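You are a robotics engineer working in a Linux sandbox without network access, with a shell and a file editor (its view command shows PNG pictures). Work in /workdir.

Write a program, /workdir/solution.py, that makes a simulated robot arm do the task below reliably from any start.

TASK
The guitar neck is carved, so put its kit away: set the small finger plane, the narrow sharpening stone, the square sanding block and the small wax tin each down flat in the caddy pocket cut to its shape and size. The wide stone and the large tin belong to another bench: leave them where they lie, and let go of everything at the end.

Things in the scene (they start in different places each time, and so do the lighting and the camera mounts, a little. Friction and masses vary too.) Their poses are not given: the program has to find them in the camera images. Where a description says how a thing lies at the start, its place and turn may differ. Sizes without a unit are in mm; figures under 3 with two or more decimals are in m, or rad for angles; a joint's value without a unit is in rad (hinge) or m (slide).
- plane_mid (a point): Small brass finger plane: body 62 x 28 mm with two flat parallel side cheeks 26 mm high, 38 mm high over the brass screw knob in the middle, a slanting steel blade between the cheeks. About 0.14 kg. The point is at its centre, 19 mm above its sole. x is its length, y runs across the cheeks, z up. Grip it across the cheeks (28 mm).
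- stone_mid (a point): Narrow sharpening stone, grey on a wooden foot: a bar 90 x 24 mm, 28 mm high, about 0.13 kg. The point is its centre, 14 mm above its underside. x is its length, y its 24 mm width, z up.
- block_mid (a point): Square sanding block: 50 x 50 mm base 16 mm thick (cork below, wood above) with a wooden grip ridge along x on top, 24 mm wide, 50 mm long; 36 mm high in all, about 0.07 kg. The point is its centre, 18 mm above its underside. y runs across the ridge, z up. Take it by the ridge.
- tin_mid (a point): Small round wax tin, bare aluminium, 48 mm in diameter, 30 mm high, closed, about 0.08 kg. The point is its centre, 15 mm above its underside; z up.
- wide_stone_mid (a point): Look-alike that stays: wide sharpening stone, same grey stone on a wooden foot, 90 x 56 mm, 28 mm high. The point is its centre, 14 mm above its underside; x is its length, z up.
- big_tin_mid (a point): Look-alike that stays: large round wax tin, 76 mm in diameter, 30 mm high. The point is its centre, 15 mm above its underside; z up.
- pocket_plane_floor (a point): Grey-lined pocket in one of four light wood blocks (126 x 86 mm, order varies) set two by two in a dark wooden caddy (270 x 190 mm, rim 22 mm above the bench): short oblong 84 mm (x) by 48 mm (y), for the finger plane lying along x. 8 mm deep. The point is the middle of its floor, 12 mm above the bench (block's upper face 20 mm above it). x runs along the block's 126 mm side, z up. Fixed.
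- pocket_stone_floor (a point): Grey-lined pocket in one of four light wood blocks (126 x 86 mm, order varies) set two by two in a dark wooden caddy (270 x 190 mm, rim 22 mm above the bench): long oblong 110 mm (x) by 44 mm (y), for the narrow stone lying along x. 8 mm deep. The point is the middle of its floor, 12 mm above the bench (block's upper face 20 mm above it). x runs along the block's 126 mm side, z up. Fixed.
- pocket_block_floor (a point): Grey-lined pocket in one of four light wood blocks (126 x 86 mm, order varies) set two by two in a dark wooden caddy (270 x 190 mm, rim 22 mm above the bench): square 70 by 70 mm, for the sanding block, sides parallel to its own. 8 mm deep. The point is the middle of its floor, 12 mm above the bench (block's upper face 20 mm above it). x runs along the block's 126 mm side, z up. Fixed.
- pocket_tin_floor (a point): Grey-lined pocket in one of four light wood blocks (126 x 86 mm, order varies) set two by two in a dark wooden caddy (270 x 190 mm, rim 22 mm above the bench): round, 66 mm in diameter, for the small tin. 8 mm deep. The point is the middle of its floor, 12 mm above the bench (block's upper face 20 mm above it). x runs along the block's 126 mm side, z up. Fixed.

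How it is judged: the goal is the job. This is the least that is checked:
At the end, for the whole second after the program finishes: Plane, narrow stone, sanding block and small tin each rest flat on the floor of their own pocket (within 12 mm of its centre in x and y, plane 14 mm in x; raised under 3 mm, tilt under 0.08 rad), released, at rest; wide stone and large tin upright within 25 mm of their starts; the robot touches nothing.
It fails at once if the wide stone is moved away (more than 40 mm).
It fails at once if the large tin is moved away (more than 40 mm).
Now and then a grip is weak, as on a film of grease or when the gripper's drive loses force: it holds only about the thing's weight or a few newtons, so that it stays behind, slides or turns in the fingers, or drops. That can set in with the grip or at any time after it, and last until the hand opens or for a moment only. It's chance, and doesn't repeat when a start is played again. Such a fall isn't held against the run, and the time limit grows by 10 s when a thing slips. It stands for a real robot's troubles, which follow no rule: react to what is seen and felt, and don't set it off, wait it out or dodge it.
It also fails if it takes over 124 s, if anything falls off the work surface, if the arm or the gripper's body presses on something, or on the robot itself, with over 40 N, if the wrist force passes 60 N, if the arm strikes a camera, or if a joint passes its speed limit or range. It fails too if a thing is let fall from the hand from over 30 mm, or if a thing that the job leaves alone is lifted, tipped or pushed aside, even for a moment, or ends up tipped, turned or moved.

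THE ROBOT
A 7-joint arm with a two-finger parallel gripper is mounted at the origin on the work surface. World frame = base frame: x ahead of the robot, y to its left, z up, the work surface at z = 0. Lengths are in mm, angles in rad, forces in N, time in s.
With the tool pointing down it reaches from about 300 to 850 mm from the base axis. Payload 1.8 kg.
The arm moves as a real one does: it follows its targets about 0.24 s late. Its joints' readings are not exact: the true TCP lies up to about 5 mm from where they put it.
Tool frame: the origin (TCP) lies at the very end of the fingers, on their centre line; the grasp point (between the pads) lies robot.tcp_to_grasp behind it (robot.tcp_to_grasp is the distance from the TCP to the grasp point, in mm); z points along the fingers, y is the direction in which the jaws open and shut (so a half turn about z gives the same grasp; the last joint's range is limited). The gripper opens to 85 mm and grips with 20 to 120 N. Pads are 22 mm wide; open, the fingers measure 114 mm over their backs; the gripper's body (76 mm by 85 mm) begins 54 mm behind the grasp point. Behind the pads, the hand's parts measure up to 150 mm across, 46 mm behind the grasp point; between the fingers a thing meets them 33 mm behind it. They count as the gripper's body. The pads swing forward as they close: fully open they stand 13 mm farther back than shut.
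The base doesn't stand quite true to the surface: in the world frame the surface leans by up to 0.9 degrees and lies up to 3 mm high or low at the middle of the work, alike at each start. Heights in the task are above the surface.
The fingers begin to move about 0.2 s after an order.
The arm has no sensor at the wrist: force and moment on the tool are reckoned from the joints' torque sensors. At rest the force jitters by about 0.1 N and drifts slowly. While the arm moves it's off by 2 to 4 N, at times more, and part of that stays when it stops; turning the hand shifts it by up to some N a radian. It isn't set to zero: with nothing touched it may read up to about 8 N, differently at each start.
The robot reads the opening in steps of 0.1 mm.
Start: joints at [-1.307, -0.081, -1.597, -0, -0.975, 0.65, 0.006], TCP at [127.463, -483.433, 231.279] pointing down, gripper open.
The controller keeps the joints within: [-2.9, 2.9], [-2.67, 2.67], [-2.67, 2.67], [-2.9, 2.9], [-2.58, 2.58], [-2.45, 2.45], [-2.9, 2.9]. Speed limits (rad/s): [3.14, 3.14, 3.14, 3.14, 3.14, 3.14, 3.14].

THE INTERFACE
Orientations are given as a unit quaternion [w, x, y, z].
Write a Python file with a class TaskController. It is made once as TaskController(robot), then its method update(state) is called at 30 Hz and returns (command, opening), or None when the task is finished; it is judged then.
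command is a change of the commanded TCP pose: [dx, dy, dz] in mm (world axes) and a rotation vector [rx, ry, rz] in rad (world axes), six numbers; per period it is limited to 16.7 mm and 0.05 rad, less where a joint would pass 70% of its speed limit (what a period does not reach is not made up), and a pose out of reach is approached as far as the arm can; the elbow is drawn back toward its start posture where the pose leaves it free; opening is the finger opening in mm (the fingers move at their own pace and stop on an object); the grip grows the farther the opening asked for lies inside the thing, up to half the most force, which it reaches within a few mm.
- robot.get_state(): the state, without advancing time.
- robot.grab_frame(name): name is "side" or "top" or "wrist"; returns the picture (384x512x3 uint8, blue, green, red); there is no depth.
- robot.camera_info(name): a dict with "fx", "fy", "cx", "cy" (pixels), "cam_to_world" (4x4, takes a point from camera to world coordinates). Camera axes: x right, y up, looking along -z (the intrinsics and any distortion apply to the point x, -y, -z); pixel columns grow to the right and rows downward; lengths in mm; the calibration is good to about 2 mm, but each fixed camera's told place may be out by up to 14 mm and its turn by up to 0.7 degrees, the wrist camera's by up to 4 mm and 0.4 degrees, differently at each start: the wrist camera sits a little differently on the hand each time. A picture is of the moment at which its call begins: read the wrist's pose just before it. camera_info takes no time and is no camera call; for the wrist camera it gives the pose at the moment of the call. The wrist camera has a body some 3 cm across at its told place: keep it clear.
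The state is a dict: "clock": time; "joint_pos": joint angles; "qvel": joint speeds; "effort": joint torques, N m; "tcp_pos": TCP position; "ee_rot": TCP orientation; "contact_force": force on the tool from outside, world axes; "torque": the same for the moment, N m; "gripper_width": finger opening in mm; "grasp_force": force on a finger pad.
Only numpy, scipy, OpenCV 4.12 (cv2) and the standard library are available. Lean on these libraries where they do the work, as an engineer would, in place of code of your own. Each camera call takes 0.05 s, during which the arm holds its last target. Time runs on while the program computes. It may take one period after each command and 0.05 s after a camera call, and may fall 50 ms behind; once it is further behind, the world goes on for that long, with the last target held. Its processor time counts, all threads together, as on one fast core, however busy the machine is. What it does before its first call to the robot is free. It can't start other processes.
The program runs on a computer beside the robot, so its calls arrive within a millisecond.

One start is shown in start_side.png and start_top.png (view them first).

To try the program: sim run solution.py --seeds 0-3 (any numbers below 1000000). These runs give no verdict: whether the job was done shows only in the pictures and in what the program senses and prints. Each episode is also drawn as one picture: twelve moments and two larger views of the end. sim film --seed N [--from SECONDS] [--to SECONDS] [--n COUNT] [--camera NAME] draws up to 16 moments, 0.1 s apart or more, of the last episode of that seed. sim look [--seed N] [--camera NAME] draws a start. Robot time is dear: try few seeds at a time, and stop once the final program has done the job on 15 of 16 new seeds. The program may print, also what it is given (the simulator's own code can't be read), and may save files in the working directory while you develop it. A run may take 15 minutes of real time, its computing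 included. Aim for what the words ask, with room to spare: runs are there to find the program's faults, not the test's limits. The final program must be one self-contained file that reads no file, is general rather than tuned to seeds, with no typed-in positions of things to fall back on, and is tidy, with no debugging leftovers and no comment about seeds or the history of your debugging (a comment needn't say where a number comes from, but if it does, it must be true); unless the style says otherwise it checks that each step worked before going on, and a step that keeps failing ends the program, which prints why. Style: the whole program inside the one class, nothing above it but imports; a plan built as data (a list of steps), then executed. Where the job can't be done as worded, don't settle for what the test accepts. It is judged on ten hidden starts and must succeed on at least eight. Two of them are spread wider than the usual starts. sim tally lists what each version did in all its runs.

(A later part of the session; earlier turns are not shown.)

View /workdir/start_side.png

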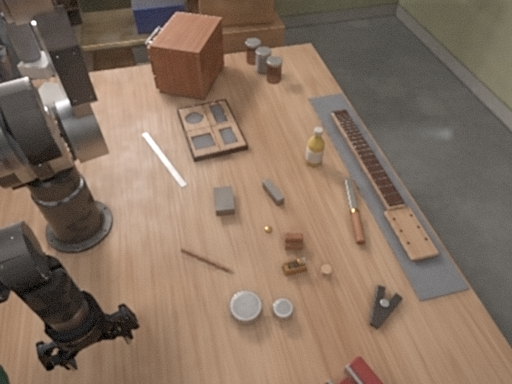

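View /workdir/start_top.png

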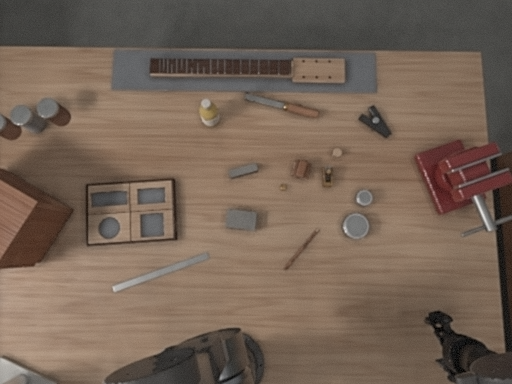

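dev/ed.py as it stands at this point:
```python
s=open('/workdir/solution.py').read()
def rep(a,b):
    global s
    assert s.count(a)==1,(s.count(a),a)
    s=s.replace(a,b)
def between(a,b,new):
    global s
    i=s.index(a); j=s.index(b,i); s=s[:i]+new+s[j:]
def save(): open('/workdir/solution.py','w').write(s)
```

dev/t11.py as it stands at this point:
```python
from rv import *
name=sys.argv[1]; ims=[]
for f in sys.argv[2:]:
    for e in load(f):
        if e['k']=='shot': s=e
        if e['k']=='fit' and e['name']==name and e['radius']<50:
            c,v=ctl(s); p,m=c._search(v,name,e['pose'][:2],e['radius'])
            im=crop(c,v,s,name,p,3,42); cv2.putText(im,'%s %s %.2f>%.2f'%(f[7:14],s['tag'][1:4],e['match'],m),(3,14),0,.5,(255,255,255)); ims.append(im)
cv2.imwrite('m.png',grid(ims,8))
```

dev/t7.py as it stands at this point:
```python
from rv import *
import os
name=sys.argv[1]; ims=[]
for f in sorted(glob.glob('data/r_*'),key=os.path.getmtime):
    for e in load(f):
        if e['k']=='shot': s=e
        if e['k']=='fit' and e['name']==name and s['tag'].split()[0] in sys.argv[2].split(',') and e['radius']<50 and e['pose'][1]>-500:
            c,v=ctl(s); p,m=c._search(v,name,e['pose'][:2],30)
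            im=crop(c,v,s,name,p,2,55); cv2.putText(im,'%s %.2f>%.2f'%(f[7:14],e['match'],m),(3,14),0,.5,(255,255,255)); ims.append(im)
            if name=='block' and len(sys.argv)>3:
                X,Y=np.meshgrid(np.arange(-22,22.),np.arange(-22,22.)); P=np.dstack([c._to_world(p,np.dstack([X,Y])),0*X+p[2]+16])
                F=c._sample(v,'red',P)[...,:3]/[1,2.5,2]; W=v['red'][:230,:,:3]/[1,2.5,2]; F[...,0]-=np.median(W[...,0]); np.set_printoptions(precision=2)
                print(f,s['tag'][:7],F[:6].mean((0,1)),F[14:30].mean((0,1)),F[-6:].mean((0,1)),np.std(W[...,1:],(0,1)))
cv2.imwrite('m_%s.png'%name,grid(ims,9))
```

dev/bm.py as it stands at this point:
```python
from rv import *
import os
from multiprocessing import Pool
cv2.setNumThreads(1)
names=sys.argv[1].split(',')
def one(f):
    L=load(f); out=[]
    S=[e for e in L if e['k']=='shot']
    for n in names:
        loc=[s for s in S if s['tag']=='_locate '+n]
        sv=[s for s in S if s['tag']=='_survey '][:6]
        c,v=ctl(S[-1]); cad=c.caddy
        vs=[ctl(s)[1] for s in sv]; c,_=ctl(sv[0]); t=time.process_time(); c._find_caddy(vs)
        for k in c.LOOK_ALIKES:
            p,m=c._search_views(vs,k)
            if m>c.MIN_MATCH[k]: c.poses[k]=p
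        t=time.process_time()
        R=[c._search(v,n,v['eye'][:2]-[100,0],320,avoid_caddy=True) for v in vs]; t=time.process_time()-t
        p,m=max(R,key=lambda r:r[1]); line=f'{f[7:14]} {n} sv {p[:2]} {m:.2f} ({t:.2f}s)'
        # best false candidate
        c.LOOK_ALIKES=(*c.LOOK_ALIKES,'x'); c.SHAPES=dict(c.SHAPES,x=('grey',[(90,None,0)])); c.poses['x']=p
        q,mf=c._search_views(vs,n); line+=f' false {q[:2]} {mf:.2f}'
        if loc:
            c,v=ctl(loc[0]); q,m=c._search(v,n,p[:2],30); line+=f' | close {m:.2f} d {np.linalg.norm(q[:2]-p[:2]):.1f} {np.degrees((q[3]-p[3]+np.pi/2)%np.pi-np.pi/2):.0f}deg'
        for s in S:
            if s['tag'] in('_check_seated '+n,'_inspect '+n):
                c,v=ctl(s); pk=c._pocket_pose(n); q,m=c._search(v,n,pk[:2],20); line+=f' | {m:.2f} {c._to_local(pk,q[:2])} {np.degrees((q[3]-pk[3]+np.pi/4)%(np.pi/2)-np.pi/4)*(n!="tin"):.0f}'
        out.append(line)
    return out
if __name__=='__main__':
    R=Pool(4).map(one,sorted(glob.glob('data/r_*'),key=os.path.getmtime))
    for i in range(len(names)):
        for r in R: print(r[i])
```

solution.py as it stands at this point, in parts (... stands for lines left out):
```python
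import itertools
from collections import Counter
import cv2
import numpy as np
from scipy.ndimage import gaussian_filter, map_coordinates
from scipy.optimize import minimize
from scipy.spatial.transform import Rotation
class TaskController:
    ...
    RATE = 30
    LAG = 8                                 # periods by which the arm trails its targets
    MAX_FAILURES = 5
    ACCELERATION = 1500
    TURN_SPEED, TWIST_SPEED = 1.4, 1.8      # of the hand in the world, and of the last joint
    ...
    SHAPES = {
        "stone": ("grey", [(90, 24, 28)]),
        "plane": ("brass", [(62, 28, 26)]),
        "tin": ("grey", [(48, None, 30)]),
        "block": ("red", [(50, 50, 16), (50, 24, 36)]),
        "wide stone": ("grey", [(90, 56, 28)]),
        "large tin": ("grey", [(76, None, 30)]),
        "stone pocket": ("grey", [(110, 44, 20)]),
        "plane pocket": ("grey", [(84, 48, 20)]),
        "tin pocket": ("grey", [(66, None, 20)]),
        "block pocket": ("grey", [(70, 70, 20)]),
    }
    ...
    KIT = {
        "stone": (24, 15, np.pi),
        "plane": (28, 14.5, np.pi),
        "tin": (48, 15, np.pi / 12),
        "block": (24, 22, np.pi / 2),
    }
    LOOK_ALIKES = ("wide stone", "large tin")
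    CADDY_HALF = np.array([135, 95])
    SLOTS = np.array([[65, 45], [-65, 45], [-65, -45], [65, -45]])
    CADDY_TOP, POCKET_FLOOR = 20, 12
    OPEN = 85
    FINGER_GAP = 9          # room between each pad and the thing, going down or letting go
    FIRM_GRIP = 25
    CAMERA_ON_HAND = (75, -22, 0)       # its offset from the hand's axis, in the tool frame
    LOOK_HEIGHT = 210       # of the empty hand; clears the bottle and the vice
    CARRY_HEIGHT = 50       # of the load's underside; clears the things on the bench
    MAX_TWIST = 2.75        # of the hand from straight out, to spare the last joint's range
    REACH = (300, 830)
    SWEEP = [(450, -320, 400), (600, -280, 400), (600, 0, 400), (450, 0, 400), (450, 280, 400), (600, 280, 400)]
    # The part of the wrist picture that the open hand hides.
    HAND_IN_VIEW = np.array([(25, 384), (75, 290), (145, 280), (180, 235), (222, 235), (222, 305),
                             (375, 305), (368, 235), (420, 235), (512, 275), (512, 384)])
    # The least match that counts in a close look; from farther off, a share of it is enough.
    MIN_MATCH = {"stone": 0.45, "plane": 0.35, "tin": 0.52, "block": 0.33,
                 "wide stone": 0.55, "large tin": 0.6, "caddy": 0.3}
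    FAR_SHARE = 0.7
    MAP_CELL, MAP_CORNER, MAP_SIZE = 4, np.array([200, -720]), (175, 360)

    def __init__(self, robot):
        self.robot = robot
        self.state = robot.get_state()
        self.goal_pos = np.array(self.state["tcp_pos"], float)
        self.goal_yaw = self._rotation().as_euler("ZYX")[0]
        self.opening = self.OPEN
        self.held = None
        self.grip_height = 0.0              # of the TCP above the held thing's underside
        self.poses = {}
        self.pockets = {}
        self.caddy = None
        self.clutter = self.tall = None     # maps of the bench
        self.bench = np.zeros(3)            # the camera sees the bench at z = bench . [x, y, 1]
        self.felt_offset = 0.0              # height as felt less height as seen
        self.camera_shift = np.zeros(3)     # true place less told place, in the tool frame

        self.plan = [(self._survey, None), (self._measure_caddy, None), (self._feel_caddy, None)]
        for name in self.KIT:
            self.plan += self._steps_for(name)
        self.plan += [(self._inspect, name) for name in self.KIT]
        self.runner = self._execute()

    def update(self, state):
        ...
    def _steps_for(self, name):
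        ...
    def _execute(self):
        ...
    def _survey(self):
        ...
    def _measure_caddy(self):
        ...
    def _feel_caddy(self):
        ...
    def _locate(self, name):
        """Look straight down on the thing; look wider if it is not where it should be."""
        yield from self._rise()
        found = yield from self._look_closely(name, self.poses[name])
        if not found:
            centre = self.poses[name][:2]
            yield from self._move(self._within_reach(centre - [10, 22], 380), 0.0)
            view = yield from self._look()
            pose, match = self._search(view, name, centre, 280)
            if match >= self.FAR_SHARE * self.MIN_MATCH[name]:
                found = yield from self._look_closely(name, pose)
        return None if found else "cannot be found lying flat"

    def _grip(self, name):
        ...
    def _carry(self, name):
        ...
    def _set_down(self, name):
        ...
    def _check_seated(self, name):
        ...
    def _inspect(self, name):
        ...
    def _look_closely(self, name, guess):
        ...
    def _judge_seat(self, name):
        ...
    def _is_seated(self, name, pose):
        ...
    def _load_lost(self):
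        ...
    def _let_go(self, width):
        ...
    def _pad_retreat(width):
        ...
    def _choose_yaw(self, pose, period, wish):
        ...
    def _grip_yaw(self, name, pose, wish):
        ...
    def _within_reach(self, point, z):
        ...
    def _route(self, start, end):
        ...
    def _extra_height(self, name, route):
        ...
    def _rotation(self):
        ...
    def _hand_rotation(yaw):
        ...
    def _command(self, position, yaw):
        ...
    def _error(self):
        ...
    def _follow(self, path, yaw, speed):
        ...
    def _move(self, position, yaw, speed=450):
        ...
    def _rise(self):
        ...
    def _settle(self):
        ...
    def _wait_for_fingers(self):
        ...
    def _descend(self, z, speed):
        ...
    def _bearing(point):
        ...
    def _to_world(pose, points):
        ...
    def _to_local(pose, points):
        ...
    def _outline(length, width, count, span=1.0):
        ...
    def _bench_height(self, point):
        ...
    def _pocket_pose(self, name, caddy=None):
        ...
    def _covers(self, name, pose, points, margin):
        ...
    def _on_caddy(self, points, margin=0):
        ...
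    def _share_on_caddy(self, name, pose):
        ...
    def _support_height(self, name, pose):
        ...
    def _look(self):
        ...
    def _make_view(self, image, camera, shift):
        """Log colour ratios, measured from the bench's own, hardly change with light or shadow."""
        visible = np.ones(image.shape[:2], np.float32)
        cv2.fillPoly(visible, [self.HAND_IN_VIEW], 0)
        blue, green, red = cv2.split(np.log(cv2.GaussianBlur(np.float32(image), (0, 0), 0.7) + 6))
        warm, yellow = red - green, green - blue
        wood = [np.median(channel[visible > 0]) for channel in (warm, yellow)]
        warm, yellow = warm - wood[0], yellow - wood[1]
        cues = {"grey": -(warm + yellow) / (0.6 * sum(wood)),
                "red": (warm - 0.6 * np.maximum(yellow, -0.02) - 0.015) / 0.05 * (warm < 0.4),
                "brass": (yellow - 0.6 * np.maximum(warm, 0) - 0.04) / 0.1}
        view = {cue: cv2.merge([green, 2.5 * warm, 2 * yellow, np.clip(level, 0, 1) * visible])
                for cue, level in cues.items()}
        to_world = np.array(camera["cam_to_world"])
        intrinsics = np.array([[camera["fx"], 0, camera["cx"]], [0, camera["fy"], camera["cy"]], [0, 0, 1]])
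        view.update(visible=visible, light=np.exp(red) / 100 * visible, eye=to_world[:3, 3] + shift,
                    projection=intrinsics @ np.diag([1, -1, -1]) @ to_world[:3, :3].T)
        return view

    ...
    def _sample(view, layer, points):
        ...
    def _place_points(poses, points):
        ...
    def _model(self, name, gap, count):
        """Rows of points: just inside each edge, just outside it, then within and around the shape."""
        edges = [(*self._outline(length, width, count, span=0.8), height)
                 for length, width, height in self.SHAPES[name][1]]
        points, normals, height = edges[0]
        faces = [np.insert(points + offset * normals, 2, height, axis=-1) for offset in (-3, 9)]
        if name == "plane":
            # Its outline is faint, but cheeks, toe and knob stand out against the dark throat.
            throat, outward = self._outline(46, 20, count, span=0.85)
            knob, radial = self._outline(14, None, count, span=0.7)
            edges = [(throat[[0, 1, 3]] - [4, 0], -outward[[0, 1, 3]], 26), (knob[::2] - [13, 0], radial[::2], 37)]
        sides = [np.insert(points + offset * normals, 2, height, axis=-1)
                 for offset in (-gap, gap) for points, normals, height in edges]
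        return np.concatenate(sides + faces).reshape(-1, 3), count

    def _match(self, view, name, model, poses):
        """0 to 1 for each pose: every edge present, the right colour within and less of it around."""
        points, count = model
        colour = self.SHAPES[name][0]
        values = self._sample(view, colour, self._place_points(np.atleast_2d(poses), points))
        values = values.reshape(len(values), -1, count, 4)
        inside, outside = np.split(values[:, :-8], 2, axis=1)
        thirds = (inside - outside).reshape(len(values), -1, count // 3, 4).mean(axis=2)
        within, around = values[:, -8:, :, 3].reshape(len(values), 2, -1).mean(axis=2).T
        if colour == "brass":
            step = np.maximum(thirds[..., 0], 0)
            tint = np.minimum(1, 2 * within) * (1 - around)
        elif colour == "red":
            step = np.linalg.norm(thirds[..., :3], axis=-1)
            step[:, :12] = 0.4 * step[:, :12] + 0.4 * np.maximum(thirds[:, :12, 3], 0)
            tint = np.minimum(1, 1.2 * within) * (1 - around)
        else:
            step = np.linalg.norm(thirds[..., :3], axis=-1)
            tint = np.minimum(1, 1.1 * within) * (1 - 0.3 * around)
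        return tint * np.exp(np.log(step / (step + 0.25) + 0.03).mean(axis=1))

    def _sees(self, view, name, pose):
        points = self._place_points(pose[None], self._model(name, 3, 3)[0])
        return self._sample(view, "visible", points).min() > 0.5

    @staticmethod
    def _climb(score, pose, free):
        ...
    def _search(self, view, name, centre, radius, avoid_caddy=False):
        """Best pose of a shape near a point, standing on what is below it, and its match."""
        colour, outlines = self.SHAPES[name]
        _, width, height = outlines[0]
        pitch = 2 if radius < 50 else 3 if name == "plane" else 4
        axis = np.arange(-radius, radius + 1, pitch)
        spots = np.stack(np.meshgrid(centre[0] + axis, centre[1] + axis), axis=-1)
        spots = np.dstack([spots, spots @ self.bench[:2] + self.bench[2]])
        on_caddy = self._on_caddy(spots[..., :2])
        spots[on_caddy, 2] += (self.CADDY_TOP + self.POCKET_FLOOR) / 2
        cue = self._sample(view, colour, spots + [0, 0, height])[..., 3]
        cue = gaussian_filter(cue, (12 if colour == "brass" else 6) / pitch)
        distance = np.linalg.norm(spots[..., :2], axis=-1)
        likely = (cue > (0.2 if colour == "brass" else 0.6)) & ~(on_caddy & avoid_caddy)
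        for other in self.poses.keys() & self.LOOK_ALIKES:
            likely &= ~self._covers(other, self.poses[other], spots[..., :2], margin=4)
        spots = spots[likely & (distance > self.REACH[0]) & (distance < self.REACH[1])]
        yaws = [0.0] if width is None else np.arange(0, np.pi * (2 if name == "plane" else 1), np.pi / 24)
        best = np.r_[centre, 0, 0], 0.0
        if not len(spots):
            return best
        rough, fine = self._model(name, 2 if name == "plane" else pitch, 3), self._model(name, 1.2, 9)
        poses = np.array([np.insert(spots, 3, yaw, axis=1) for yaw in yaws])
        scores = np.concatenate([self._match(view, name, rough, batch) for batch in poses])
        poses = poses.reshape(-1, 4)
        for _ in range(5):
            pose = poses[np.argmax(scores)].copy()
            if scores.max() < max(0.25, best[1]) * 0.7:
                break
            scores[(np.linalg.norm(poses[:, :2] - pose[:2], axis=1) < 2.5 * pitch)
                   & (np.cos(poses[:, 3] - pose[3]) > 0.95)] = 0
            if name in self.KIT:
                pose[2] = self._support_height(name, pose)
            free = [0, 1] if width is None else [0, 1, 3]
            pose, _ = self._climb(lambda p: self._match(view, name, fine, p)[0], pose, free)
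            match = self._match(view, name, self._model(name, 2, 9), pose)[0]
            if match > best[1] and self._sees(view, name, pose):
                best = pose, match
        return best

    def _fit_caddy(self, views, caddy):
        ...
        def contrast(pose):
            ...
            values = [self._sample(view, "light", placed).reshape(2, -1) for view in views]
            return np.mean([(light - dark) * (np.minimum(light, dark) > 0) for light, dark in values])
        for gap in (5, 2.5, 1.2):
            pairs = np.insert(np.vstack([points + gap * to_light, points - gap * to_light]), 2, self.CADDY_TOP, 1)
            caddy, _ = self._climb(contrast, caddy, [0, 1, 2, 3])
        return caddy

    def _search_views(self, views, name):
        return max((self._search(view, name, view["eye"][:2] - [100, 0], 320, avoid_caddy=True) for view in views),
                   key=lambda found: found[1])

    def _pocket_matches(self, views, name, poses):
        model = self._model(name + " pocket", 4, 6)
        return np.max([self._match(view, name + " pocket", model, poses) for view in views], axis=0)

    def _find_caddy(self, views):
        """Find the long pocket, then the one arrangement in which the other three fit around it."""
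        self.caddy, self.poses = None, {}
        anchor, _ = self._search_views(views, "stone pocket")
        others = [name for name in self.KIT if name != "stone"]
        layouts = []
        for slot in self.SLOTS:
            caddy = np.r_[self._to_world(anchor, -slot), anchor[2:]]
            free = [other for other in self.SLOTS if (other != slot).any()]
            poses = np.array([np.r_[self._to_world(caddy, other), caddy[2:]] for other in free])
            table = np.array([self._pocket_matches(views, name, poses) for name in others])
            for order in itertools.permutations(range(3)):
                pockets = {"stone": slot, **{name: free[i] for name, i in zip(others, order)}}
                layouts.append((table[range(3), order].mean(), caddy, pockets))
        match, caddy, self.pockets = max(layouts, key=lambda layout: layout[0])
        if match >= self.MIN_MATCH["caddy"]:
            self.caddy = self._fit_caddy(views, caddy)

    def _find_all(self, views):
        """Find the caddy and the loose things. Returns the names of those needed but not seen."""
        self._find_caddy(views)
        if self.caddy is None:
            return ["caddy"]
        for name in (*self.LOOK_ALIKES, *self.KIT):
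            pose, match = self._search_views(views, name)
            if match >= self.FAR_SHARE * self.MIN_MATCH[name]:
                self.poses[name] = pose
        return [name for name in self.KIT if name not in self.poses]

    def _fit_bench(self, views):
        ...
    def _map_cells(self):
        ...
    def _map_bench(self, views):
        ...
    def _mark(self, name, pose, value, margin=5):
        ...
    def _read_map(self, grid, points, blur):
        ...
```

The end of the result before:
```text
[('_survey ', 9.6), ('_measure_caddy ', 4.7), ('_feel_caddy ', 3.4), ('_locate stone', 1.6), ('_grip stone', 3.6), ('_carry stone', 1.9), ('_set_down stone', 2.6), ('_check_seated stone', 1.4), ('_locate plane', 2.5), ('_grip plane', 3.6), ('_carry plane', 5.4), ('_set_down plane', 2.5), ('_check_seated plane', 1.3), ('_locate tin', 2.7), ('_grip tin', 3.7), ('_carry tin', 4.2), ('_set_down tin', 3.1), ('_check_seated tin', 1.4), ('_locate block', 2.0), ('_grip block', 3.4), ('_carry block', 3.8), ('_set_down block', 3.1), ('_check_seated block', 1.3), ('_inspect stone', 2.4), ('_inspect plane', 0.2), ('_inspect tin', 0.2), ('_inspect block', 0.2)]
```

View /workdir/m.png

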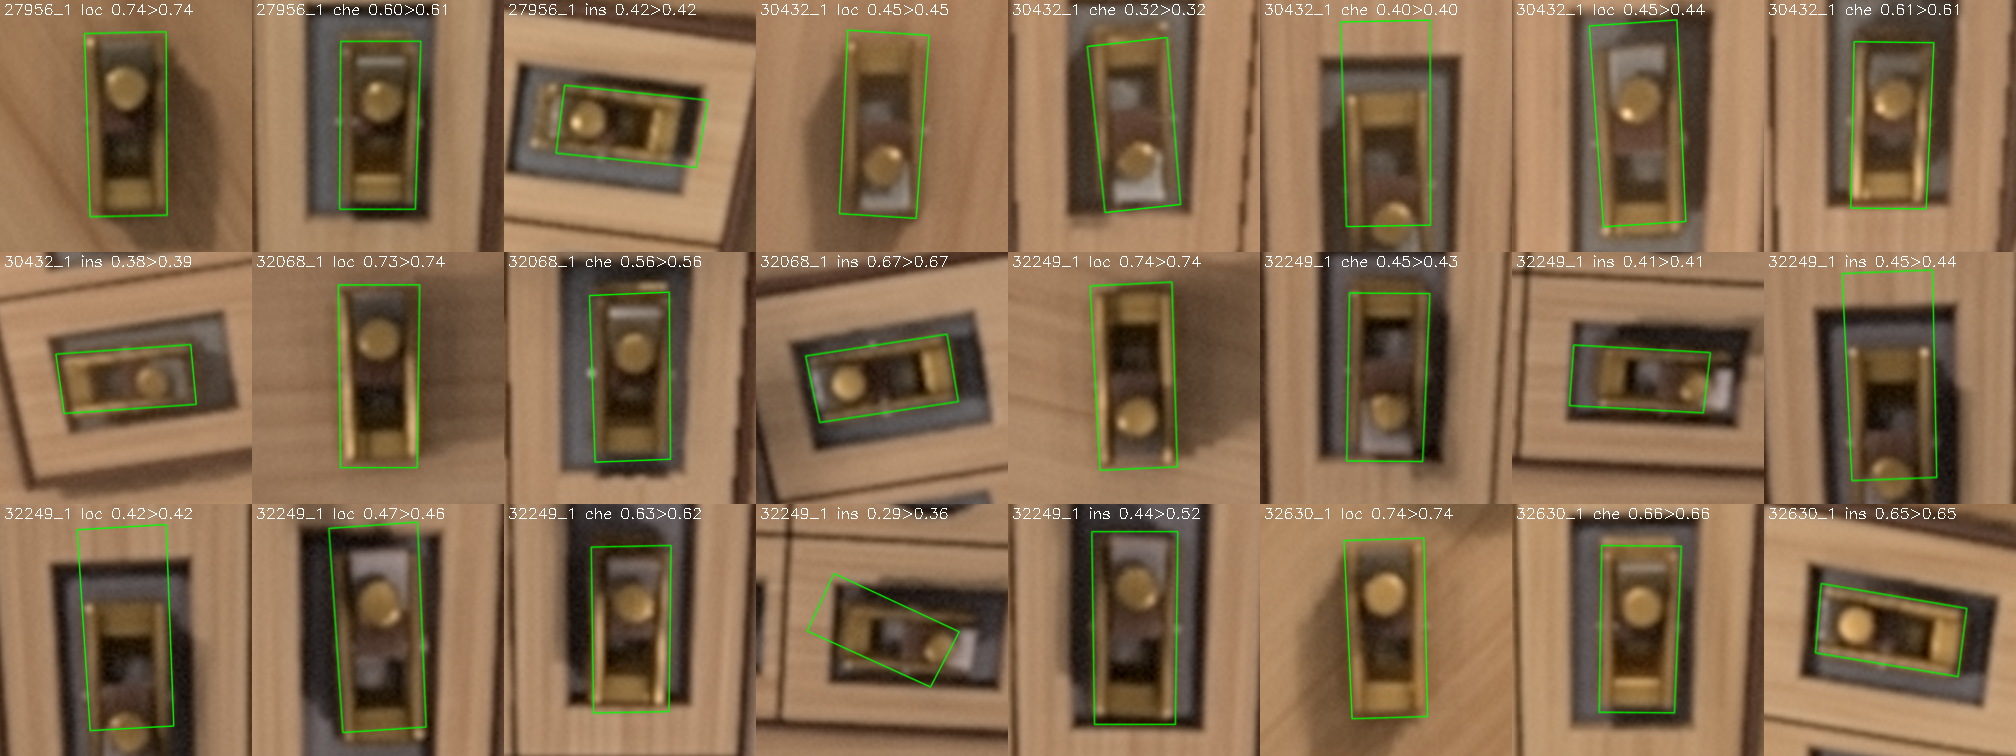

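```bash
cd /workdir; cat > dev/e6.py <<'E'
from ed import *
rep('''            edges = [(throat[[0''','''            edges += [(throat[[0''')
rep("# Its outline is faint, but cheeks, toe and knob stand out against the dark throat.","# Its outline is faint, but toe, cheeks and knob stand out against throat and blade.")
between('''        if colour == "brass":
            step''','''        return tint * np.exp''','''        step = np.linalg.norm(thirds[..., :3], axis=-1)
        if colour == "grey":
            tint = np.minimum(1, 1.1 * within) * (1 - 0.3 * around)
        else:
            # Shadows make edges as strong as these things' own, so their outline must be one of colour too.
            step[:, :12] = 0.4 * step[:, :12] + 0.4 * np.maximum(thirds[:, :12, 3], 0)
            tint = np.minimum(1, (2 if colour == "brass" else 1.2) * within) * (1 - around)
        if colour == "brass":
            step[:, 12:] = np.maximum(thirds[:, 12:, 0], 0)
''')
rep('''        to_world = np.array(camera''','''        view["brass"][..., 0] = np.log(np.maximum(np.exp(red) - np.exp(blue), 0) + 15)
        to_world = np.array(camera''')
save()
E
python3 dev/e6.py; python3 dev/t11.py plane data/r_*_1.pkl;  OMP_NUM_THREADS=1 python3 dev/bm.py plane,block
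```

View /workdir/m.png

```text
28745_0 plane sv [ 669.3 -136.6] 0.44 (0.46s) false [ 564.5 -240.1] 0.00 | close 0.60 d 3.3 0deg | 0.57 [ 0.8 -0.5] 2 | 0.44 [ 3.1 -3.1] 2
29888_0 plane sv [ 421.1 -119.1] 0.35 (0.80s) false [ 564.7 -240.1] 0.00 | close 0.60 d 6.7 -3deg | 0.62 [ 0.8 -1. ] -4 | 0.52 [ 0.8 -2.3] -6
31527_0 plane sv [537.4  90.5] 0.37 (0.71s) false [770.9  31.1] 0.24 | close 0.60 d 1.4 4deg | 0.58 [-0.3 -0.7] -3 | 0.60 [ 0.3 -2.3] -4
32249_0 plane sv [ 472.9 -199.4] 0.34 (1.06s) false [780.7  77.6] 0.22 | close 0.58 d 0.6 -3deg
27956_0 plane sv [546.  -30.1] 0.34 (0.76s) false [ 564.6 -240.1] 0.00 | close 0.59 d 3.5 -3deg | 0.59 [0.5 0.1] -0
32068_0 plane sv [ 515.8 -400.7] 0.37 (0.63s) false [770.2  11. ] 0.23 | close 0.60 d 0.6 -1deg | 0.62 [ 0.5 -1.7] -2 | 0.60 [ 0.4 -2.2] -1
30432_0 plane sv [519.  -9.] 0.36 (0.66s) false [ 564.6 -240.1] 0.00
32630_0 plane sv [ 640.2 -141.5] 0.35 (0.70s) false [723.4  58.4] 0.23 | close 0.59 d 7.6 -4deg
30429_0 plane sv [703.7 -56.4] 0.38 (0.61s) false [738.9  48.6] 0.24 | close 0.58 d 3.8 1deg | 0.59 [ 1.5 -1.1] -0 | 0.50 [ 2.  -3.5] -2
29148_0 plane sv [ 346.6 -298.9] 0.29 (1.14s) false [774.4   0. ] 0.25 | close 0.61 d 3.1 1deg | 0.61 [ 2.3 -1.6] 0 | 0.60 [ 2.6 -1.8] 1 | 0.64 [ 4.8 -1.8] 1
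32305_0 plane sv [556.6 -66.5] 0.33 (0.47s) false [ 564.7 -240.1] 0.00 | close 0.58 d 3.6 -4deg | 0.61 [ 1.  -1.3] -1 | 0.47 [ 0.4 -2.2] -1
32068_1 plane sv [ 513.1 -400.3] 0.39 (0.83s) false [762.4   4.3] 0.25 | close 0.57 d 1.9 -0deg | 0.45 [ 1.8 -1.1] 1 | 0.42 [ 2.5 -1.7] 0
27956_1 plane sv [547.3 -28.5] 0.42 (1.01s) false [ 423.6 -300.4] 0.00 | close 0.57 d 2.0 0deg | 0.46 [ 1.3 -1.8] 1 | 0.36 [ 0.6 -4.2] 9
30432_1 plane sv [518.9  -9. ] 0.38 (0.76s) false [ 423.6 -300.4] 0.00 | close 0.53 d 2.3 -1deg | 0.42 [ 0.1 -0.4] 5 | 0.48 [-1.1 -0.4] 5 | 0.54 [ 4.1 -1.5] -1 | 0.33 [4.7 1.4] -1
32249_1 plane sv [ 470.8 -200.1] 0.38 (1.83s) false [778.8  80.9] 0.22 | close 0.54 d 2.3 -2deg | 0.55 [ 0.2 -1.1] -1 | 0.43 [-0.7 -2.7] -4 | 0.53 [-1.3 -1. ] -3 | 0.55 [ 5.  -0.5] -2 | 0.38 [ 8.1 -3.5] -4 | 0.60 [ 6.7 -1.1] -2
32630_1 plane sv [ 638.7 -142.4] 0.38 (0.87s) false [712.4  78.6] 0.22 | close 0.54 d 6.3 1deg | 0.51 [ 2.2 -1.5] -0 | 0.42 [ 0.9 -0.9] 4
28745_0 block sv [ 417.7 -137.5] 0.37 (0.22s) false [ 765.1 -226.5] 0.13 | close 0.54 d 6.7 -4deg | 0.45 [-1.9 -0.8] -0 | 0.56 [ 3.2 -0.6] 0
29888_0 block sv [671.2 -97.2] 0.37 (0.40s) false [ 744.  -276.1] 0.13 | close 0.48 d 3.4 1deg | 0.53 [ 0.4 -1.9] -0 | 0.53 [ 1.2 -2.8] -0
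31527_0 block sv [ 401.8 -345.8] 0.38 (0.19s) false [ 764.4 -265.8] 0.13 | close 0.62 d 5.8 -6deg | 0.59 [ 0.6 -3. ] -0 | 0.55 [-1.2 -0.9] 4
32249_0 block sv [652.9  86.3] 0.48 (0.25s) false [438.3 529.7] 0.13
27956_0 block sv [ 564.6 -240.1] 0.00 (0.19s) false [ 564.6 -240.1] 0.00 | close 0.00 d 0.0 0deg
32068_0 block sv [ 561.  -165.7] 0.46 (0.26s) false [ 607.5 -552.3] 0.12 | close 0.55 d 3.2 -6deg | 0.46 [ 0.  -3.4] 1 | 0.54 [ 1.9 -4.1] -1
30432_0 block sv [679.7   4.1] 0.29 (0.37s) false [ 550.4 -578.1] 0.08
32630_0 block sv [470.6 -99.7] 0.48 (0.26s) false [ 766.6 -257.3] 0.12
30429_0 block sv [ 565.4 -257.7] 0.48 (0.25s) false [ 765.9 -246.4] 0.14 | close 0.60 d 3.9 1deg | 0.53 [ 0.3 -1.3] -1 | 0.56 [-2.2 -3.8] -1
29148_0 block sv [ 489.8 -475.3] 0.49 (0.22s) false [441.7 523.5] 0.12 | close 0.65 d 1.8 1deg | 0.48 [ 3.8 -0. ] -3 | 0.55 [ 2.8 -1.6] 0
32305_0 block sv [418.8  76.3] 0.32 (0.28s) false [ 564.7 -240.1] 0.00 | close 0.59 d 4.6 -1deg | 0.53 [ 1.5 -0.8] -0 | 0.65 [ 6.7 -0.5] -0
32068_1 block sv [ 560.7 -165.6] 0.46 (0.46s) false [ 601.9 -558.8] 0.12 | close 0.53 d 2.3 -0deg | 0.46 [-1.5 -1.2] -0 | 0.51 [ 2.5 -2.9] -2
27956_1 block sv [ 394.1 -465.4] 0.40 (0.34s) false [ 568.5 -563.4] 0.09 | close 0.55 d 1.0 2deg | 0.53 [ 1.3 -0.1] -0 | 0.58 [ 2.7 -1.9] 1
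30432_1 block sv [682.6   7.2] 0.30 (0.38s) false [ 423.6 -300.4] 0.00 | close 0.32 d 2.0 4deg | 0.40 [ 0.3 -0.9] 0 | 0.29 [2.4 1.4] 3 | 0.47 [ 0.1 -0.5] -2
32249_1 block sv [653.3  86.3] 0.51 (0.41s) false [435.2 530.8] 0.15 | close 0.55 d 2.4 1deg | 0.45 [0.9 1. ] -2 | 0.56 [ 1.8 -1.5] 4
32630_1 block sv [468.9 -98.6] 0.48 (0.44s) false [ 768.5 -257.3] 0.12 | close 0.56 d 5.6 1deg | 0.50 [ 2.6 -1.3] 0 | 0.56 [ 3.3 -1.4] 0
```

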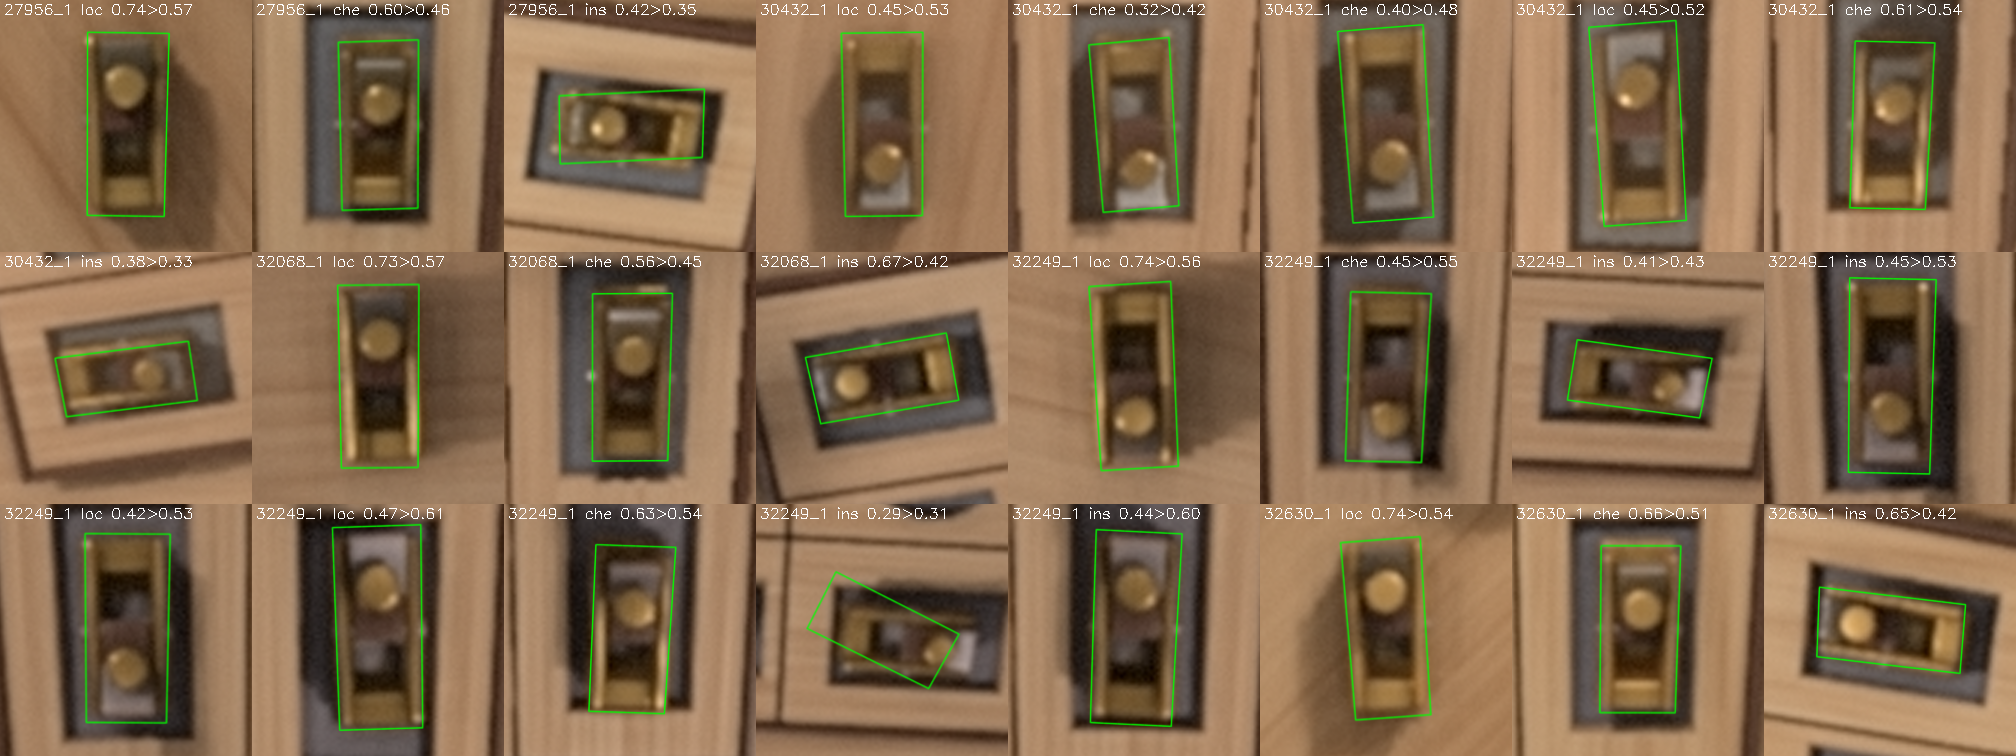

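```bash
cd /workdir; python3 dev/t7.py block _locate,_check_seated 1 | grep -E "30432|32305"; cat > dev/e7.py <<'E'
from ed import *
rep('''* within) * (1 - around)
''','''* within) * (1 - around) ** 2
''')
rep('''            step[:, 12:] = np.maximum(thirds[:, 12:, 0], 0)
''','''            step = np.hstack([step[:, :12]] + 2 * [np.maximum(thirds[:, 12:, 0], 0)])
''')
rep('- 0.015) / 0.05 * (warm < 0.4)','- 0.012) / 0.04 * (warm < 0.4)')
rep('"block": 0.33','"block": 0.26')
rep('np.pi / 24)','np.pi / (24 if radius < 50 else 18))')
save()
E
python3 dev/e7.py;  OMP_NUM_THREADS=1 python3 dev/bm.py plane,block,stone
```

```text
data/r_32305_0.pkl _locate [-0.35  0.09 -0.01] [-0.35  0.12 -0.  ] [-0.8  0.1  0. ] [0.04 0.06]
data/r_32305_0.pkl _check_ [-0.35  0.09 -0.  ] [-0.38  0.13  0.02] [-0.89  0.12  0.03] [0.05 0.05]
data/r_30432_1.pkl _locate [-0.35  0.07  0.03] [-0.23  0.08  0.03] [-0.29  0.07  0.04] [0.08 0.09]
data/r_30432_1.pkl _locate [-0.36  0.07  0.03] [-0.23  0.08  0.03] [-0.29  0.07  0.03] [0.08 0.09]
data/r_30432_1.pkl _check_ [-0.35  0.09  0.05] [-0.26  0.08  0.04] [-0.55  0.07  0.04] [0.05 0.05]
28745_0 plane sv [ 669.1 -136.7] 0.44 (0.34s) false [ 564.5 -240.1] 0.00 | close 0.60 d 3.2 -2deg | 0.58 [ 0.9 -0.4] 1 | 0.39 [ 3.1 -2.9] 2
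29888_0 plane sv [ 419.1 -125.5] 0.35 (0.63s) false [ 564.7 -240.1] 0.00 | close 0.62 d 4.0 -1deg | 0.61 [ 0.9 -1.1] -5 | 0.49 [ 0.8 -2.2] -6
31527_0 plane sv [536.9  90.8] 0.35 (0.54s) false [771.2  43.2] 0.18 | close 0.62 d 1.8 1deg | 0.57 [-0.2 -0.7] -3 | 0.59 [ 0.6 -2.3] -4
32249_0 plane sv [ 472.3 -200. ] 0.33 (0.85s) false [ 564.4 -240.1] 0.00 | close 0.60 d 1.2 -2deg
27956_0 plane sv [546.4 -29.8] 0.32 (0.59s) false [ 564.6 -240.1] 0.00 | close 0.59 d 2.8 -3deg | 0.56 [0.6 0.1] -0
32068_0 plane sv [ 515.7 -400.4] 0.35 (0.43s) false [ 564.6 -240.1] 0.00 | close 0.62 d 0.4 -1deg | 0.61 [ 0.5 -1.7] -1 | 0.59 [ 0.6 -2.2] -1
30432_0 plane sv [519.1  -9.1] 0.37 (0.57s) false [ 564.6 -240.1] 0.00
32630_0 plane sv [ 639.4 -141.6] 0.38 (0.53s) false [718.7  78.4] 0.17 | close 0.61 d 7.6 -0deg
30429_0 plane sv [703.5 -56.6] 0.38 (0.48s) false [743.7  47.3] 0.20 | close 0.58 d 3.1 -0deg | 0.58 [ 1.3 -1.2] -0 | 0.48 [ 1.1 -3.4] -1
29148_0 plane sv [ 350.8 -297.8] 0.25 (0.78s) false [ 564.7 -240.1] 0.00 | close 0.62 d 5.1 -2deg | 0.62 [ 2.3 -1.6] 0 | 0.60 [ 2.8 -1.9] 0 | 0.62 [ 4.9 -1.7] 1
32305_0 plane sv [557.1 -64.5] 0.30 (0.41s) false [ 564.7 -240.1] 0.00 | close 0.60 d 2.4 2deg | 0.60 [ 1.  -1.3] -0 | 0.44 [ 0.5 -2.2] -1
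32068_1 plane sv [ 513.1 -400.2] 0.40 (0.62s) false [765.3  17. ] 0.18 | close 0.58 d 2.0 2deg | 0.40 [ 1.6 -1.1] 1 | 0.40 [ 2.6 -1.9] 1
27956_1 plane sv [547.1 -28.4] 0.41 (0.80s) false [ 423.6 -300.4] 0.00 | close 0.57 d 1.9 1deg | 0.42 [ 1.2 -1.8] 1 | 0.33 [ 0.9 -3.1] 9
30432_1 plane sv [518.8  -9.1] 0.38 (0.55s) false [ 423.6 -300.4] 0.00 | close 0.54 d 2.2 -1deg | 0.42 [ 0.1 -0.4] 6 | 0.48 [-1.  -0.3] 5 | 0.53 [ 4.3 -1.6] -1 | 0.30 [4.8 1.1] -1
32249_1 plane sv [ 470.2 -199.8] 0.39 (1.31s) false [ 423.6 -300.4] 0.00 | close 0.57 d 2.9 -2deg | 0.53 [ 0.2 -1. ] -1 | 0.40 [-0.7 -2.7] -5 | 0.53 [-1.3 -1. ] -2 | 0.54 [ 5.1 -0.6] -1 | 0.37 [ 8.  -3.3] -5 | 0.59 [ 6.6 -1. ] -2
32630_1 plane sv [ 639.2 -142.5] 0.39 (0.82s) false [715.4  82.8] 0.19 | close 0.55 d 5.5 -0deg | 0.48 [ 2.1 -1.6] -1 | 0.40 [ 1.1 -0.9] 2
28745_0 block sv [ 417.7 -137.3] 0.30 (0.20s) false [ 564.5 -240.1] 0.00 | close 0.52 d 6.7 -3deg | 0.43 [-1.8 -0.8] 0 | 0.54 [ 3.2 -0.6] 0
29888_0 block sv [673.3 -99.1] 0.31 (0.34s) false [ 564.7 -240.1] 0.00 | close 0.43 d 5.6 3deg | 0.52 [ 1.3 -2.2] -2 | 0.47 [-3.2 -2.5] 2
31527_0 block sv [ 400.  -345.7] 0.30 (0.17s) false [ 564.8 -240.1] 0.00 | close 0.60 d 4.1 4deg | 0.56 [ 0.4 -2.9] -1 | 0.53 [-0.3 -1. ] 3
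32249_0 block sv [653.3  86.2] 0.42 (0.24s) false [ 605.7 -555.1] 0.09
27956_0 block sv [ 564.6 -240.1] 0.00 (0.17s) false [ 564.6 -240.1] 0.00 | close 0.00 d 0.0 0deg
32068_0 block sv [ 561.4 -165.4] 0.42 (0.22s) false [ 564.6 -240.1] 0.00 | close 0.50 d 2.9 -6deg | 0.44 [ 0.2 -1.4] 0 | 0.52 [ 1.9 -4. ] -1
30432_0 block sv [682.2   6.9] 0.30 (0.37s) false [ 564.6 -240.1] 0.00
32630_0 block sv [468.5 -99.4] 0.47 (0.20s) false [ 764.4 -257.2] 0.12
30429_0 block sv [ 565.5 -257.6] 0.39 (0.23s) false [ 564.7 -240.1] 0.00 | close 0.50 d 4.1 1deg | 0.45 [ 0.6 -2.2] 2 | 0.54 [-2.1 -3.9] -1
29148_0 block sv [ 488.8 -476.1] 0.44 (0.18s) false [ 564.7 -240.1] 0.00 | close 0.66 d 1.3 3deg | 0.46 [-0.  -0.1] -2 | 0.45 [ 2.9 -1.6] -0
32305_0 block sv [419.   76.3] 0.21 (0.29s) false [ 564.7 -240.1] 0.00 | close 0.52 d 4.5 -1deg | 0.52 [ 1.5 -0.6] 0 | 0.65 [ 6.6 -0.6] -1
32068_1 block sv [ 560.8 -165.8] 0.44 (0.40s) false [ 516.7 -583. ] 0.11 | close 0.49 d 2.5 -2deg | 0.45 [-2.2 -0.6] 3 | 0.53 [ 2.7 -2.5] -1
27956_1 block sv [ 393.5 -465.4] 0.34 (0.32s) false [562.9 165.9] 0.10 | close 0.51 d 0.7 2deg | 0.50 [1.6 0. ] 1 | 0.58 [ 2.6 -1.5] -2
30432_1 block sv [682.5   7. ] 0.29 (0.37s) false [ 423.6 -300.4] 0.00 | close 0.34 d 3.0 5deg | 0.47 [-1.9 -0.7] 0 | 0.35 [2.5 0.5] 4 | 0.52 [ 1.3 -0.6] -3
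32249_1 block sv [653.4  86.4] 0.42 (0.43s) false [ 548.1 -571.9] 0.14 | close 0.47 d 2.3 2deg | 0.55 [0.2 0.8] 3 | 0.52 [ 2.  -1.6] 4
32630_1 block sv [468.7 -98.8] 0.46 (0.41s) false [ 567.7 -563.8] 0.09 | close 0.54 d 5.6 2deg | 0.46 [-2.3 -1.3] -0 | 0.53 [ 3.2 -0.9] 0
28745_0 stone sv [486.2 -65.7] 0.50 (0.12s) false [ 738.8 -380.6] 0.26 | close 0.65 d 1.8 1deg | 0.59 [0.9 0.2] 0 | 0.65 [ 4.  -2.1] 0
29888_0 stone sv [543.  -81.5] 0.57 (0.26s) false [ 717.4 -390.6] 0.36 | close 0.64 d 1.8 0deg | 0.61 [ 1.3 -1.5] 0 | 0.62 [ 2.8 -2.6] 0
31527_0 stone sv [ 634.7 -310.8] 0.56 (0.15s) false [444.  -38.3] 0.30 | close 0.69 d 2.8 -0deg | 0.57 [0.1 0.1] 0 | 0.64 [ 2.7 -2.3] -0
32249_0 stone sv [ 595.4 -348.9] 0.55 (0.11s) false [309.1 135.6] 0.20 | close 0.68 d 1.4 -0deg | 0.67 [-0.2  0.4] 0
27956_0 stone sv [ 626.2 -198.8] 0.63 (0.11s) false [ 763.6 -190.8] 0.28 | close 0.73 d 4.1 1deg | 0.60 [ 0.8 -0.2] 0
32068_0 stone sv [609.3  92.7] 0.54 (0.12s) false [ 772.  -140.3] 0.33 | close 0.69 d 2.7 -0deg | 0.57 [-0.1 -1.8] 0 | 0.61 [ 1.4 -2.7] -0
30432_0 stone sv [ 418.8 -133.1] 0.45 (0.21s) false [ 720.9 -162.7] 0.29
32630_0 stone sv [ 547.3 -329.9] 0.55 (0.13s) false [ 728.6 -386.8] 0.35 | close 0.68 d 6.2 -0deg | 0.61 [-0.4 -0. ] 0
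30429_0 stone sv [ 503.6 -440.3] 0.53 (0.14s) false [ 779.1 -154.9] 0.37 | close 0.72 d 3.9 -0deg | 0.66 [ 1.2 -0.2] -0 | 0.73 [ 3.1 -1.4] -0
29148_0 stone sv [ 665.  -172.7] 0.61 (0.13s) false [ 729.  -389.8] 0.37 | close 0.71 d 4.7 -0deg | 0.56 [ 0.7 -1.4] 0 | 0.63 [ 2.9 -1.6] 1
32305_0 stone sv [ 471.4 -338.4] 0.46 (0.13s) false [718.2 -88. ] 0.33 | close 0.67 d 3.5 -0deg | 0.60 [ 0.1 -1.1] 0 | 0.64 [ 0.8 -0.8] 0
32068_1 stone sv [608.7  91.9] 0.61 (0.19s) false [ 772.  -142.4] 0.34 | close 0.67 d 1.6 1deg | 0.58 [ 0.8 -1.6] -1 | 0.56 [ 0.  -2.6] -1
27956_1 stone sv [ 625.9 -198.8] 0.63 (0.27s) false [350.4 -49.3] 0.29 | close 0.71 d 4.0 0deg | 0.59 [ 2.5 -0.3] -0 | 0.58 [ 1.2 -0.2] 0
30432_1 stone sv [ 418.7 -133.1] 0.44 (0.20s) false [ 719.9 -161.4] 0.31 | close 0.59 d 2.7 -0deg | 0.61 [ 0.7 -1.8] -0 | 0.52 [-0.5 -2.5] -0
32249_1 stone sv [ 594.4 -347.7] 0.58 (0.21s) false [ 791.9 -185.6] 0.30 | close 0.65 d 2.2 -0deg | 0.66 [0.9 0.8] 0 | 0.64 [ 2.  -0.7] 1 | 0.66 [ 2.  -0.5] 1
32630_1 stone sv [ 545.1 -330.2] 0.57 (0.23s) false [ 728.5 -382.9] 0.38 | close 0.66 d 6.1 0deg | 0.61 [ 1.  -1.7] -0 | 0.62 [ 0.3 -1.9] -0
```

```bash
cd /workdir; cat > dev/e8.py <<'E'
from ed import *
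between('        step = np.linalg.norm(thirds[..., :3], axis=-1)\n        if colour == "grey"','        return tint * np.exp','''        step = np.linalg.norm(thirds[..., :3], axis=-1)
        if colour != "grey":
            # Shadows make edges as strong as these things' own, so the outline must be one of colour too.
            step[:, :12] = 0.4 * (step[:, :12] + np.maximum(thirds[:, :12, 3], 0))
        if colour == "brass":
            # The inner pattern counts double, and only with the brass on the proper side.
            step = np.hstack([step[:, :12]] + 2 * [np.maximum(thirds[:, 12:, 0], 0)])
        tint = {"grey": np.minimum(1, 1.1 * within) * (1 - 0.3 * around),
                "red": np.minimum(1, 1.2 * within) * (1 - around),
                "brass": np.minimum(1, 2 * within) * (1 - around) ** 2}[colour]
''')
rep('"stone": 0.45, "plane": 0.35','"stone": 0.48, "plane": 0.35')
rep('"wide stone": 0.55, "large tin": 0.6','"wide stone": 0.62, "large tin": 0.7')
rep('FAR_SHARE = 0.7','FAR_SHARE = 0.62')
between('    def _search_views','    def _pocket_matches','''    def _search_views(self, views, name):
        """The best pose off the caddy in each view, with its match; best first."""
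        finds = [self._search(view, name, view["eye"][:2] - [100, 0], 320, avoid_caddy=True) for view in views]
        return sorted(finds, key=lambda find: -find[1])

''')
rep('anchor, _ = self._search_views(views, "stone pocket")','anchor, _ = self._search_views(views, "stone pocket")[0]')
rep('''            pose, match = self._search_views(views, name)
            if match >= self.FAR_SHARE * self.MIN_MATCH[name]:
                self.poses[name] = pose
''','''            leads = []
            for pose, match in self._search_views(views, name):
                if (match >= self.FAR_SHARE * self.MIN_MATCH[name]
                        and all(np.linalg.norm(pose[:2] - lead[:2]) > 40 for lead in leads)):
                    leads.append(pose)
            if leads:
                self.poses[name], self.other_leads[name] = leads[0], leads[1:]
''')
rep('''        self.pockets = {}
''','''        self.other_leads = {}               # the survey's second-best poses
        self.pockets = {}
''')
rep('''        found = yield from self._look_closely(name, self.poses[name])
        if not found:
            centre''','''        for guess in [self.poses[name]] + self.other_leads.pop(name, []):
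            found = yield from self._look_closely(name, guess)
            if found:
                break
        else:
            centre''')
save()
E
python3 dev/e8.py; sed -i 's/c._search_views(vs,k)/c._search_views(vs,k)[0]/; s/c._search_views(vs,n)/c._search_views(vs,n)[0]/' dev/bm.py
cat > dev/inject.py <<'E'

_Logged = TaskController
class TaskController(_Logged):
    def __init__(s, robot):
        super().__init__(robot); s.rng=np.random.default_rng(s.id); s.todo=list(s.rng.permutation(list(s.KIT))[:3]); s.n=0
    def _route(s,a,b):
        s.r=super()._route(a,b); return s.r
    def _carry(s,name):
        if name not in s.todo: return (yield from super()._carry(name))
        s.todo.remove(name); s.n+=1; start=s.goal_pos[:2].copy()
        full=[p for k,p in s.poses.items() if k!=name]
        while 1:
            xy=s._to_world(s.caddy,s.rng.uniform(-1,1,2)*[150,100])
            if all(np.linalg.norm(xy-p[:2])>100 for p in full) and xy[1]<340: break
        yaw=s._bearing(xy)+s.rng.uniform(-1.3,1.3); r=s._route(start,xy); b=s._bench_height(xy)+s.felt_offset+s.grip_height
        yield from s._move(np.append(start,b+62),s.goal_yaw,speed=150)
        yield from s._follow(np.c_[r,np.full(len(r),b+62)],yaw,280)
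        yield from s._move(np.append(xy,b+27),yaw,speed=80); yield from s._settle()
        yield from s._let_go(s.KIT[name][0]); print('  released',name,'at',s._to_local(s.caddy,xy))
        s.poses[name]=np.r_[xy+s.rng.uniform(-60,60,2),0,yaw]
        return 'test release'
E
cat solution.py dev/wrap.py dev/inject.py > dev/injected.py; sim run dev/injected.py --seeds 14-17
```

```text
seed 14: ran (115.96 s, 2.09 s of it while the program computed)
  peaks (forces smoothed over 0.04 s; joint_speed as a share of its limit): {'wrist_N': 11.58, 'joint_speed': 0.45}
  printed:
    log 31888 0
    9.7 bench [ 3.   7.4 -1.3]
    19.9 shift [2.1 0.3 0. ] caddy [509.2 249.    2.1   1.8] felt 1.7
      25.5 weak _carry stone 23.3 w 23.4 [519.   44.6  16.9]
      released stone at [52.  72.3]
    26.9 s, stone: test release
      36.2 weak _carry stone 24.3 w 23.3 [515.4  44.8  16.8]
      39.3 weak _set_down stone 23.3 w 23.4 [452.1 303.5  68.5]
    43.4 stone contact -2.0 off [ 1.  -2.2] match 0.66 / 0.68
      released plane at [-121.7  -54.8]
    54.5 s, plane: test release
    67.2 plane contact 0.1 off [-0.1 -1.9] match 0.53 / 0.43
    79.6 tin contact -1.4 off [-0.2 -1.2] match 0.66 / 0.64
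      released block at [-123.2  -86.2]
    91.3 s, block: test release
    107.8 block contact None off [0.1 0.6] match 0.52 / 0.42
    All four things are seen in their pockets.
seed 15: ran (118.47 s, 2.55 s of it while the program computed)
  peaks (forces smoothed over 0.04 s; joint_speed as a share of its limit): {'wrist_N': 14.58, 'joint_speed': 0.5}
  printed:
    log 30069 0
    9.7 bench [0.4 6.7 1.5]
    20.6 shift [2.  4.8 0. ] caddy [547.9 231.4   3.3   1.4] felt 0.6
    35.4 stone contact -0.2 off [ 1.1 -1.5] match 0.71 / 0.64
      42.3 weak _carry plane 22.7 w 27.4 [ 543.4 -443.8   13.2]
      released plane at [-119.2   -7.4]
    47.3 s, plane: test release
    62.8 plane contact -0.7 off [-0.7 -0.7] match 0.49 / 0.43
      released tin at [104.7 -83.8]
    72.0 s, tin: test release
    88.1 tin contact -1.9 off [-0.3 -1.2] match 0.69 / 0.66
      released block at [120.6 -93.8]
    97.9 s, block: test release
    110.2 block contact 9.9 off [-3.3 -1.6] match 0.32 / 0.47
    All four things are seen in their pockets.
seed 16: ran (123.87 s, 2.63 s of it while the program computed)
  peaks (forces smoothed over 0.04 s; joint_speed as a share of its limit): {'wrist_N': 15.95, 'joint_speed': 0.59}
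  printed:
    log 29393 0
    9.7 bench [1.1 6.8 0.8]
    20.3 shift [3.5 0.5 0. ] caddy [551.9 309.7   3.5   1.5] felt 1.0
      released stone at [19.3  6.7]
    31.3 s, stone: test release
    42.5 stone contact -0.3 off [ 0.4 -1.5] match 0.57 / 0.61
      released plane at [-67.3  60.3]
    55.6 s, plane: test release
      68.1 weak _set_down plane 13.7 w 27.7 [510.5 377.5  48.2]
    70.5 plane contact 5.1 off [ 2.3 -2. ] match 0.59 / 0.54
    87.2 tin contact 0.4 off [ 0.5 -1.1] match 0.69 / 0.68
      released block at [-66.6  84.2]
    102.0 s, block: test release
    116.0 block contact 7.3 off [1.1 1. ] match 0.46 / 0.41
    All four things are seen in their pockets.
seed 17: ran (112.97 s, 2.77 s of it while the program computed)
  peaks (forces smoothed over 0.04 s; joint_speed as a share of its limit): {'wrist_N': 13.97, 'joint_speed': 0.51}
  printed:
    log 32233 0
    9.8 bench [0.3 4.7 1.3]
    20.9 shift [-1.6  0.1  0. ] caddy [458.  248.7   2.6   1.5] felt 0.9
      released stone at [-138.9   37.2]
    30.3 s, stone: test release
    41.0 stone contact 13.8 off [ 2.8 -0.8] match 0.64 / 0.65
      released plane at [-100.1   87.6]
    50.4 s, plane: test release
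    63.0 plane contact 1.3 off [-0.5 -1.5] match 0.59 / 0.51
    79.4 tin contact 0.2 off [1. 0.] match 0.69 / 0.71
      released block at [-73.4  93.1]
    91.5 s, block: test release
    109.5 block contact -2.0 off [ 0.6 -1.9] match 0.34 / 0.55
    All four things are seen in their pockets.
seed 14 drawn, picture: /workdir/pics/film_29_14.png
seed 15 drawn, picture: /workdir/pics/film_29_15.png
seed 16 drawn, picture: /workdir/pics/film_29_16.png
seed 17 drawn, picture: /workdir/pics/film_29_17.png
4 run
```

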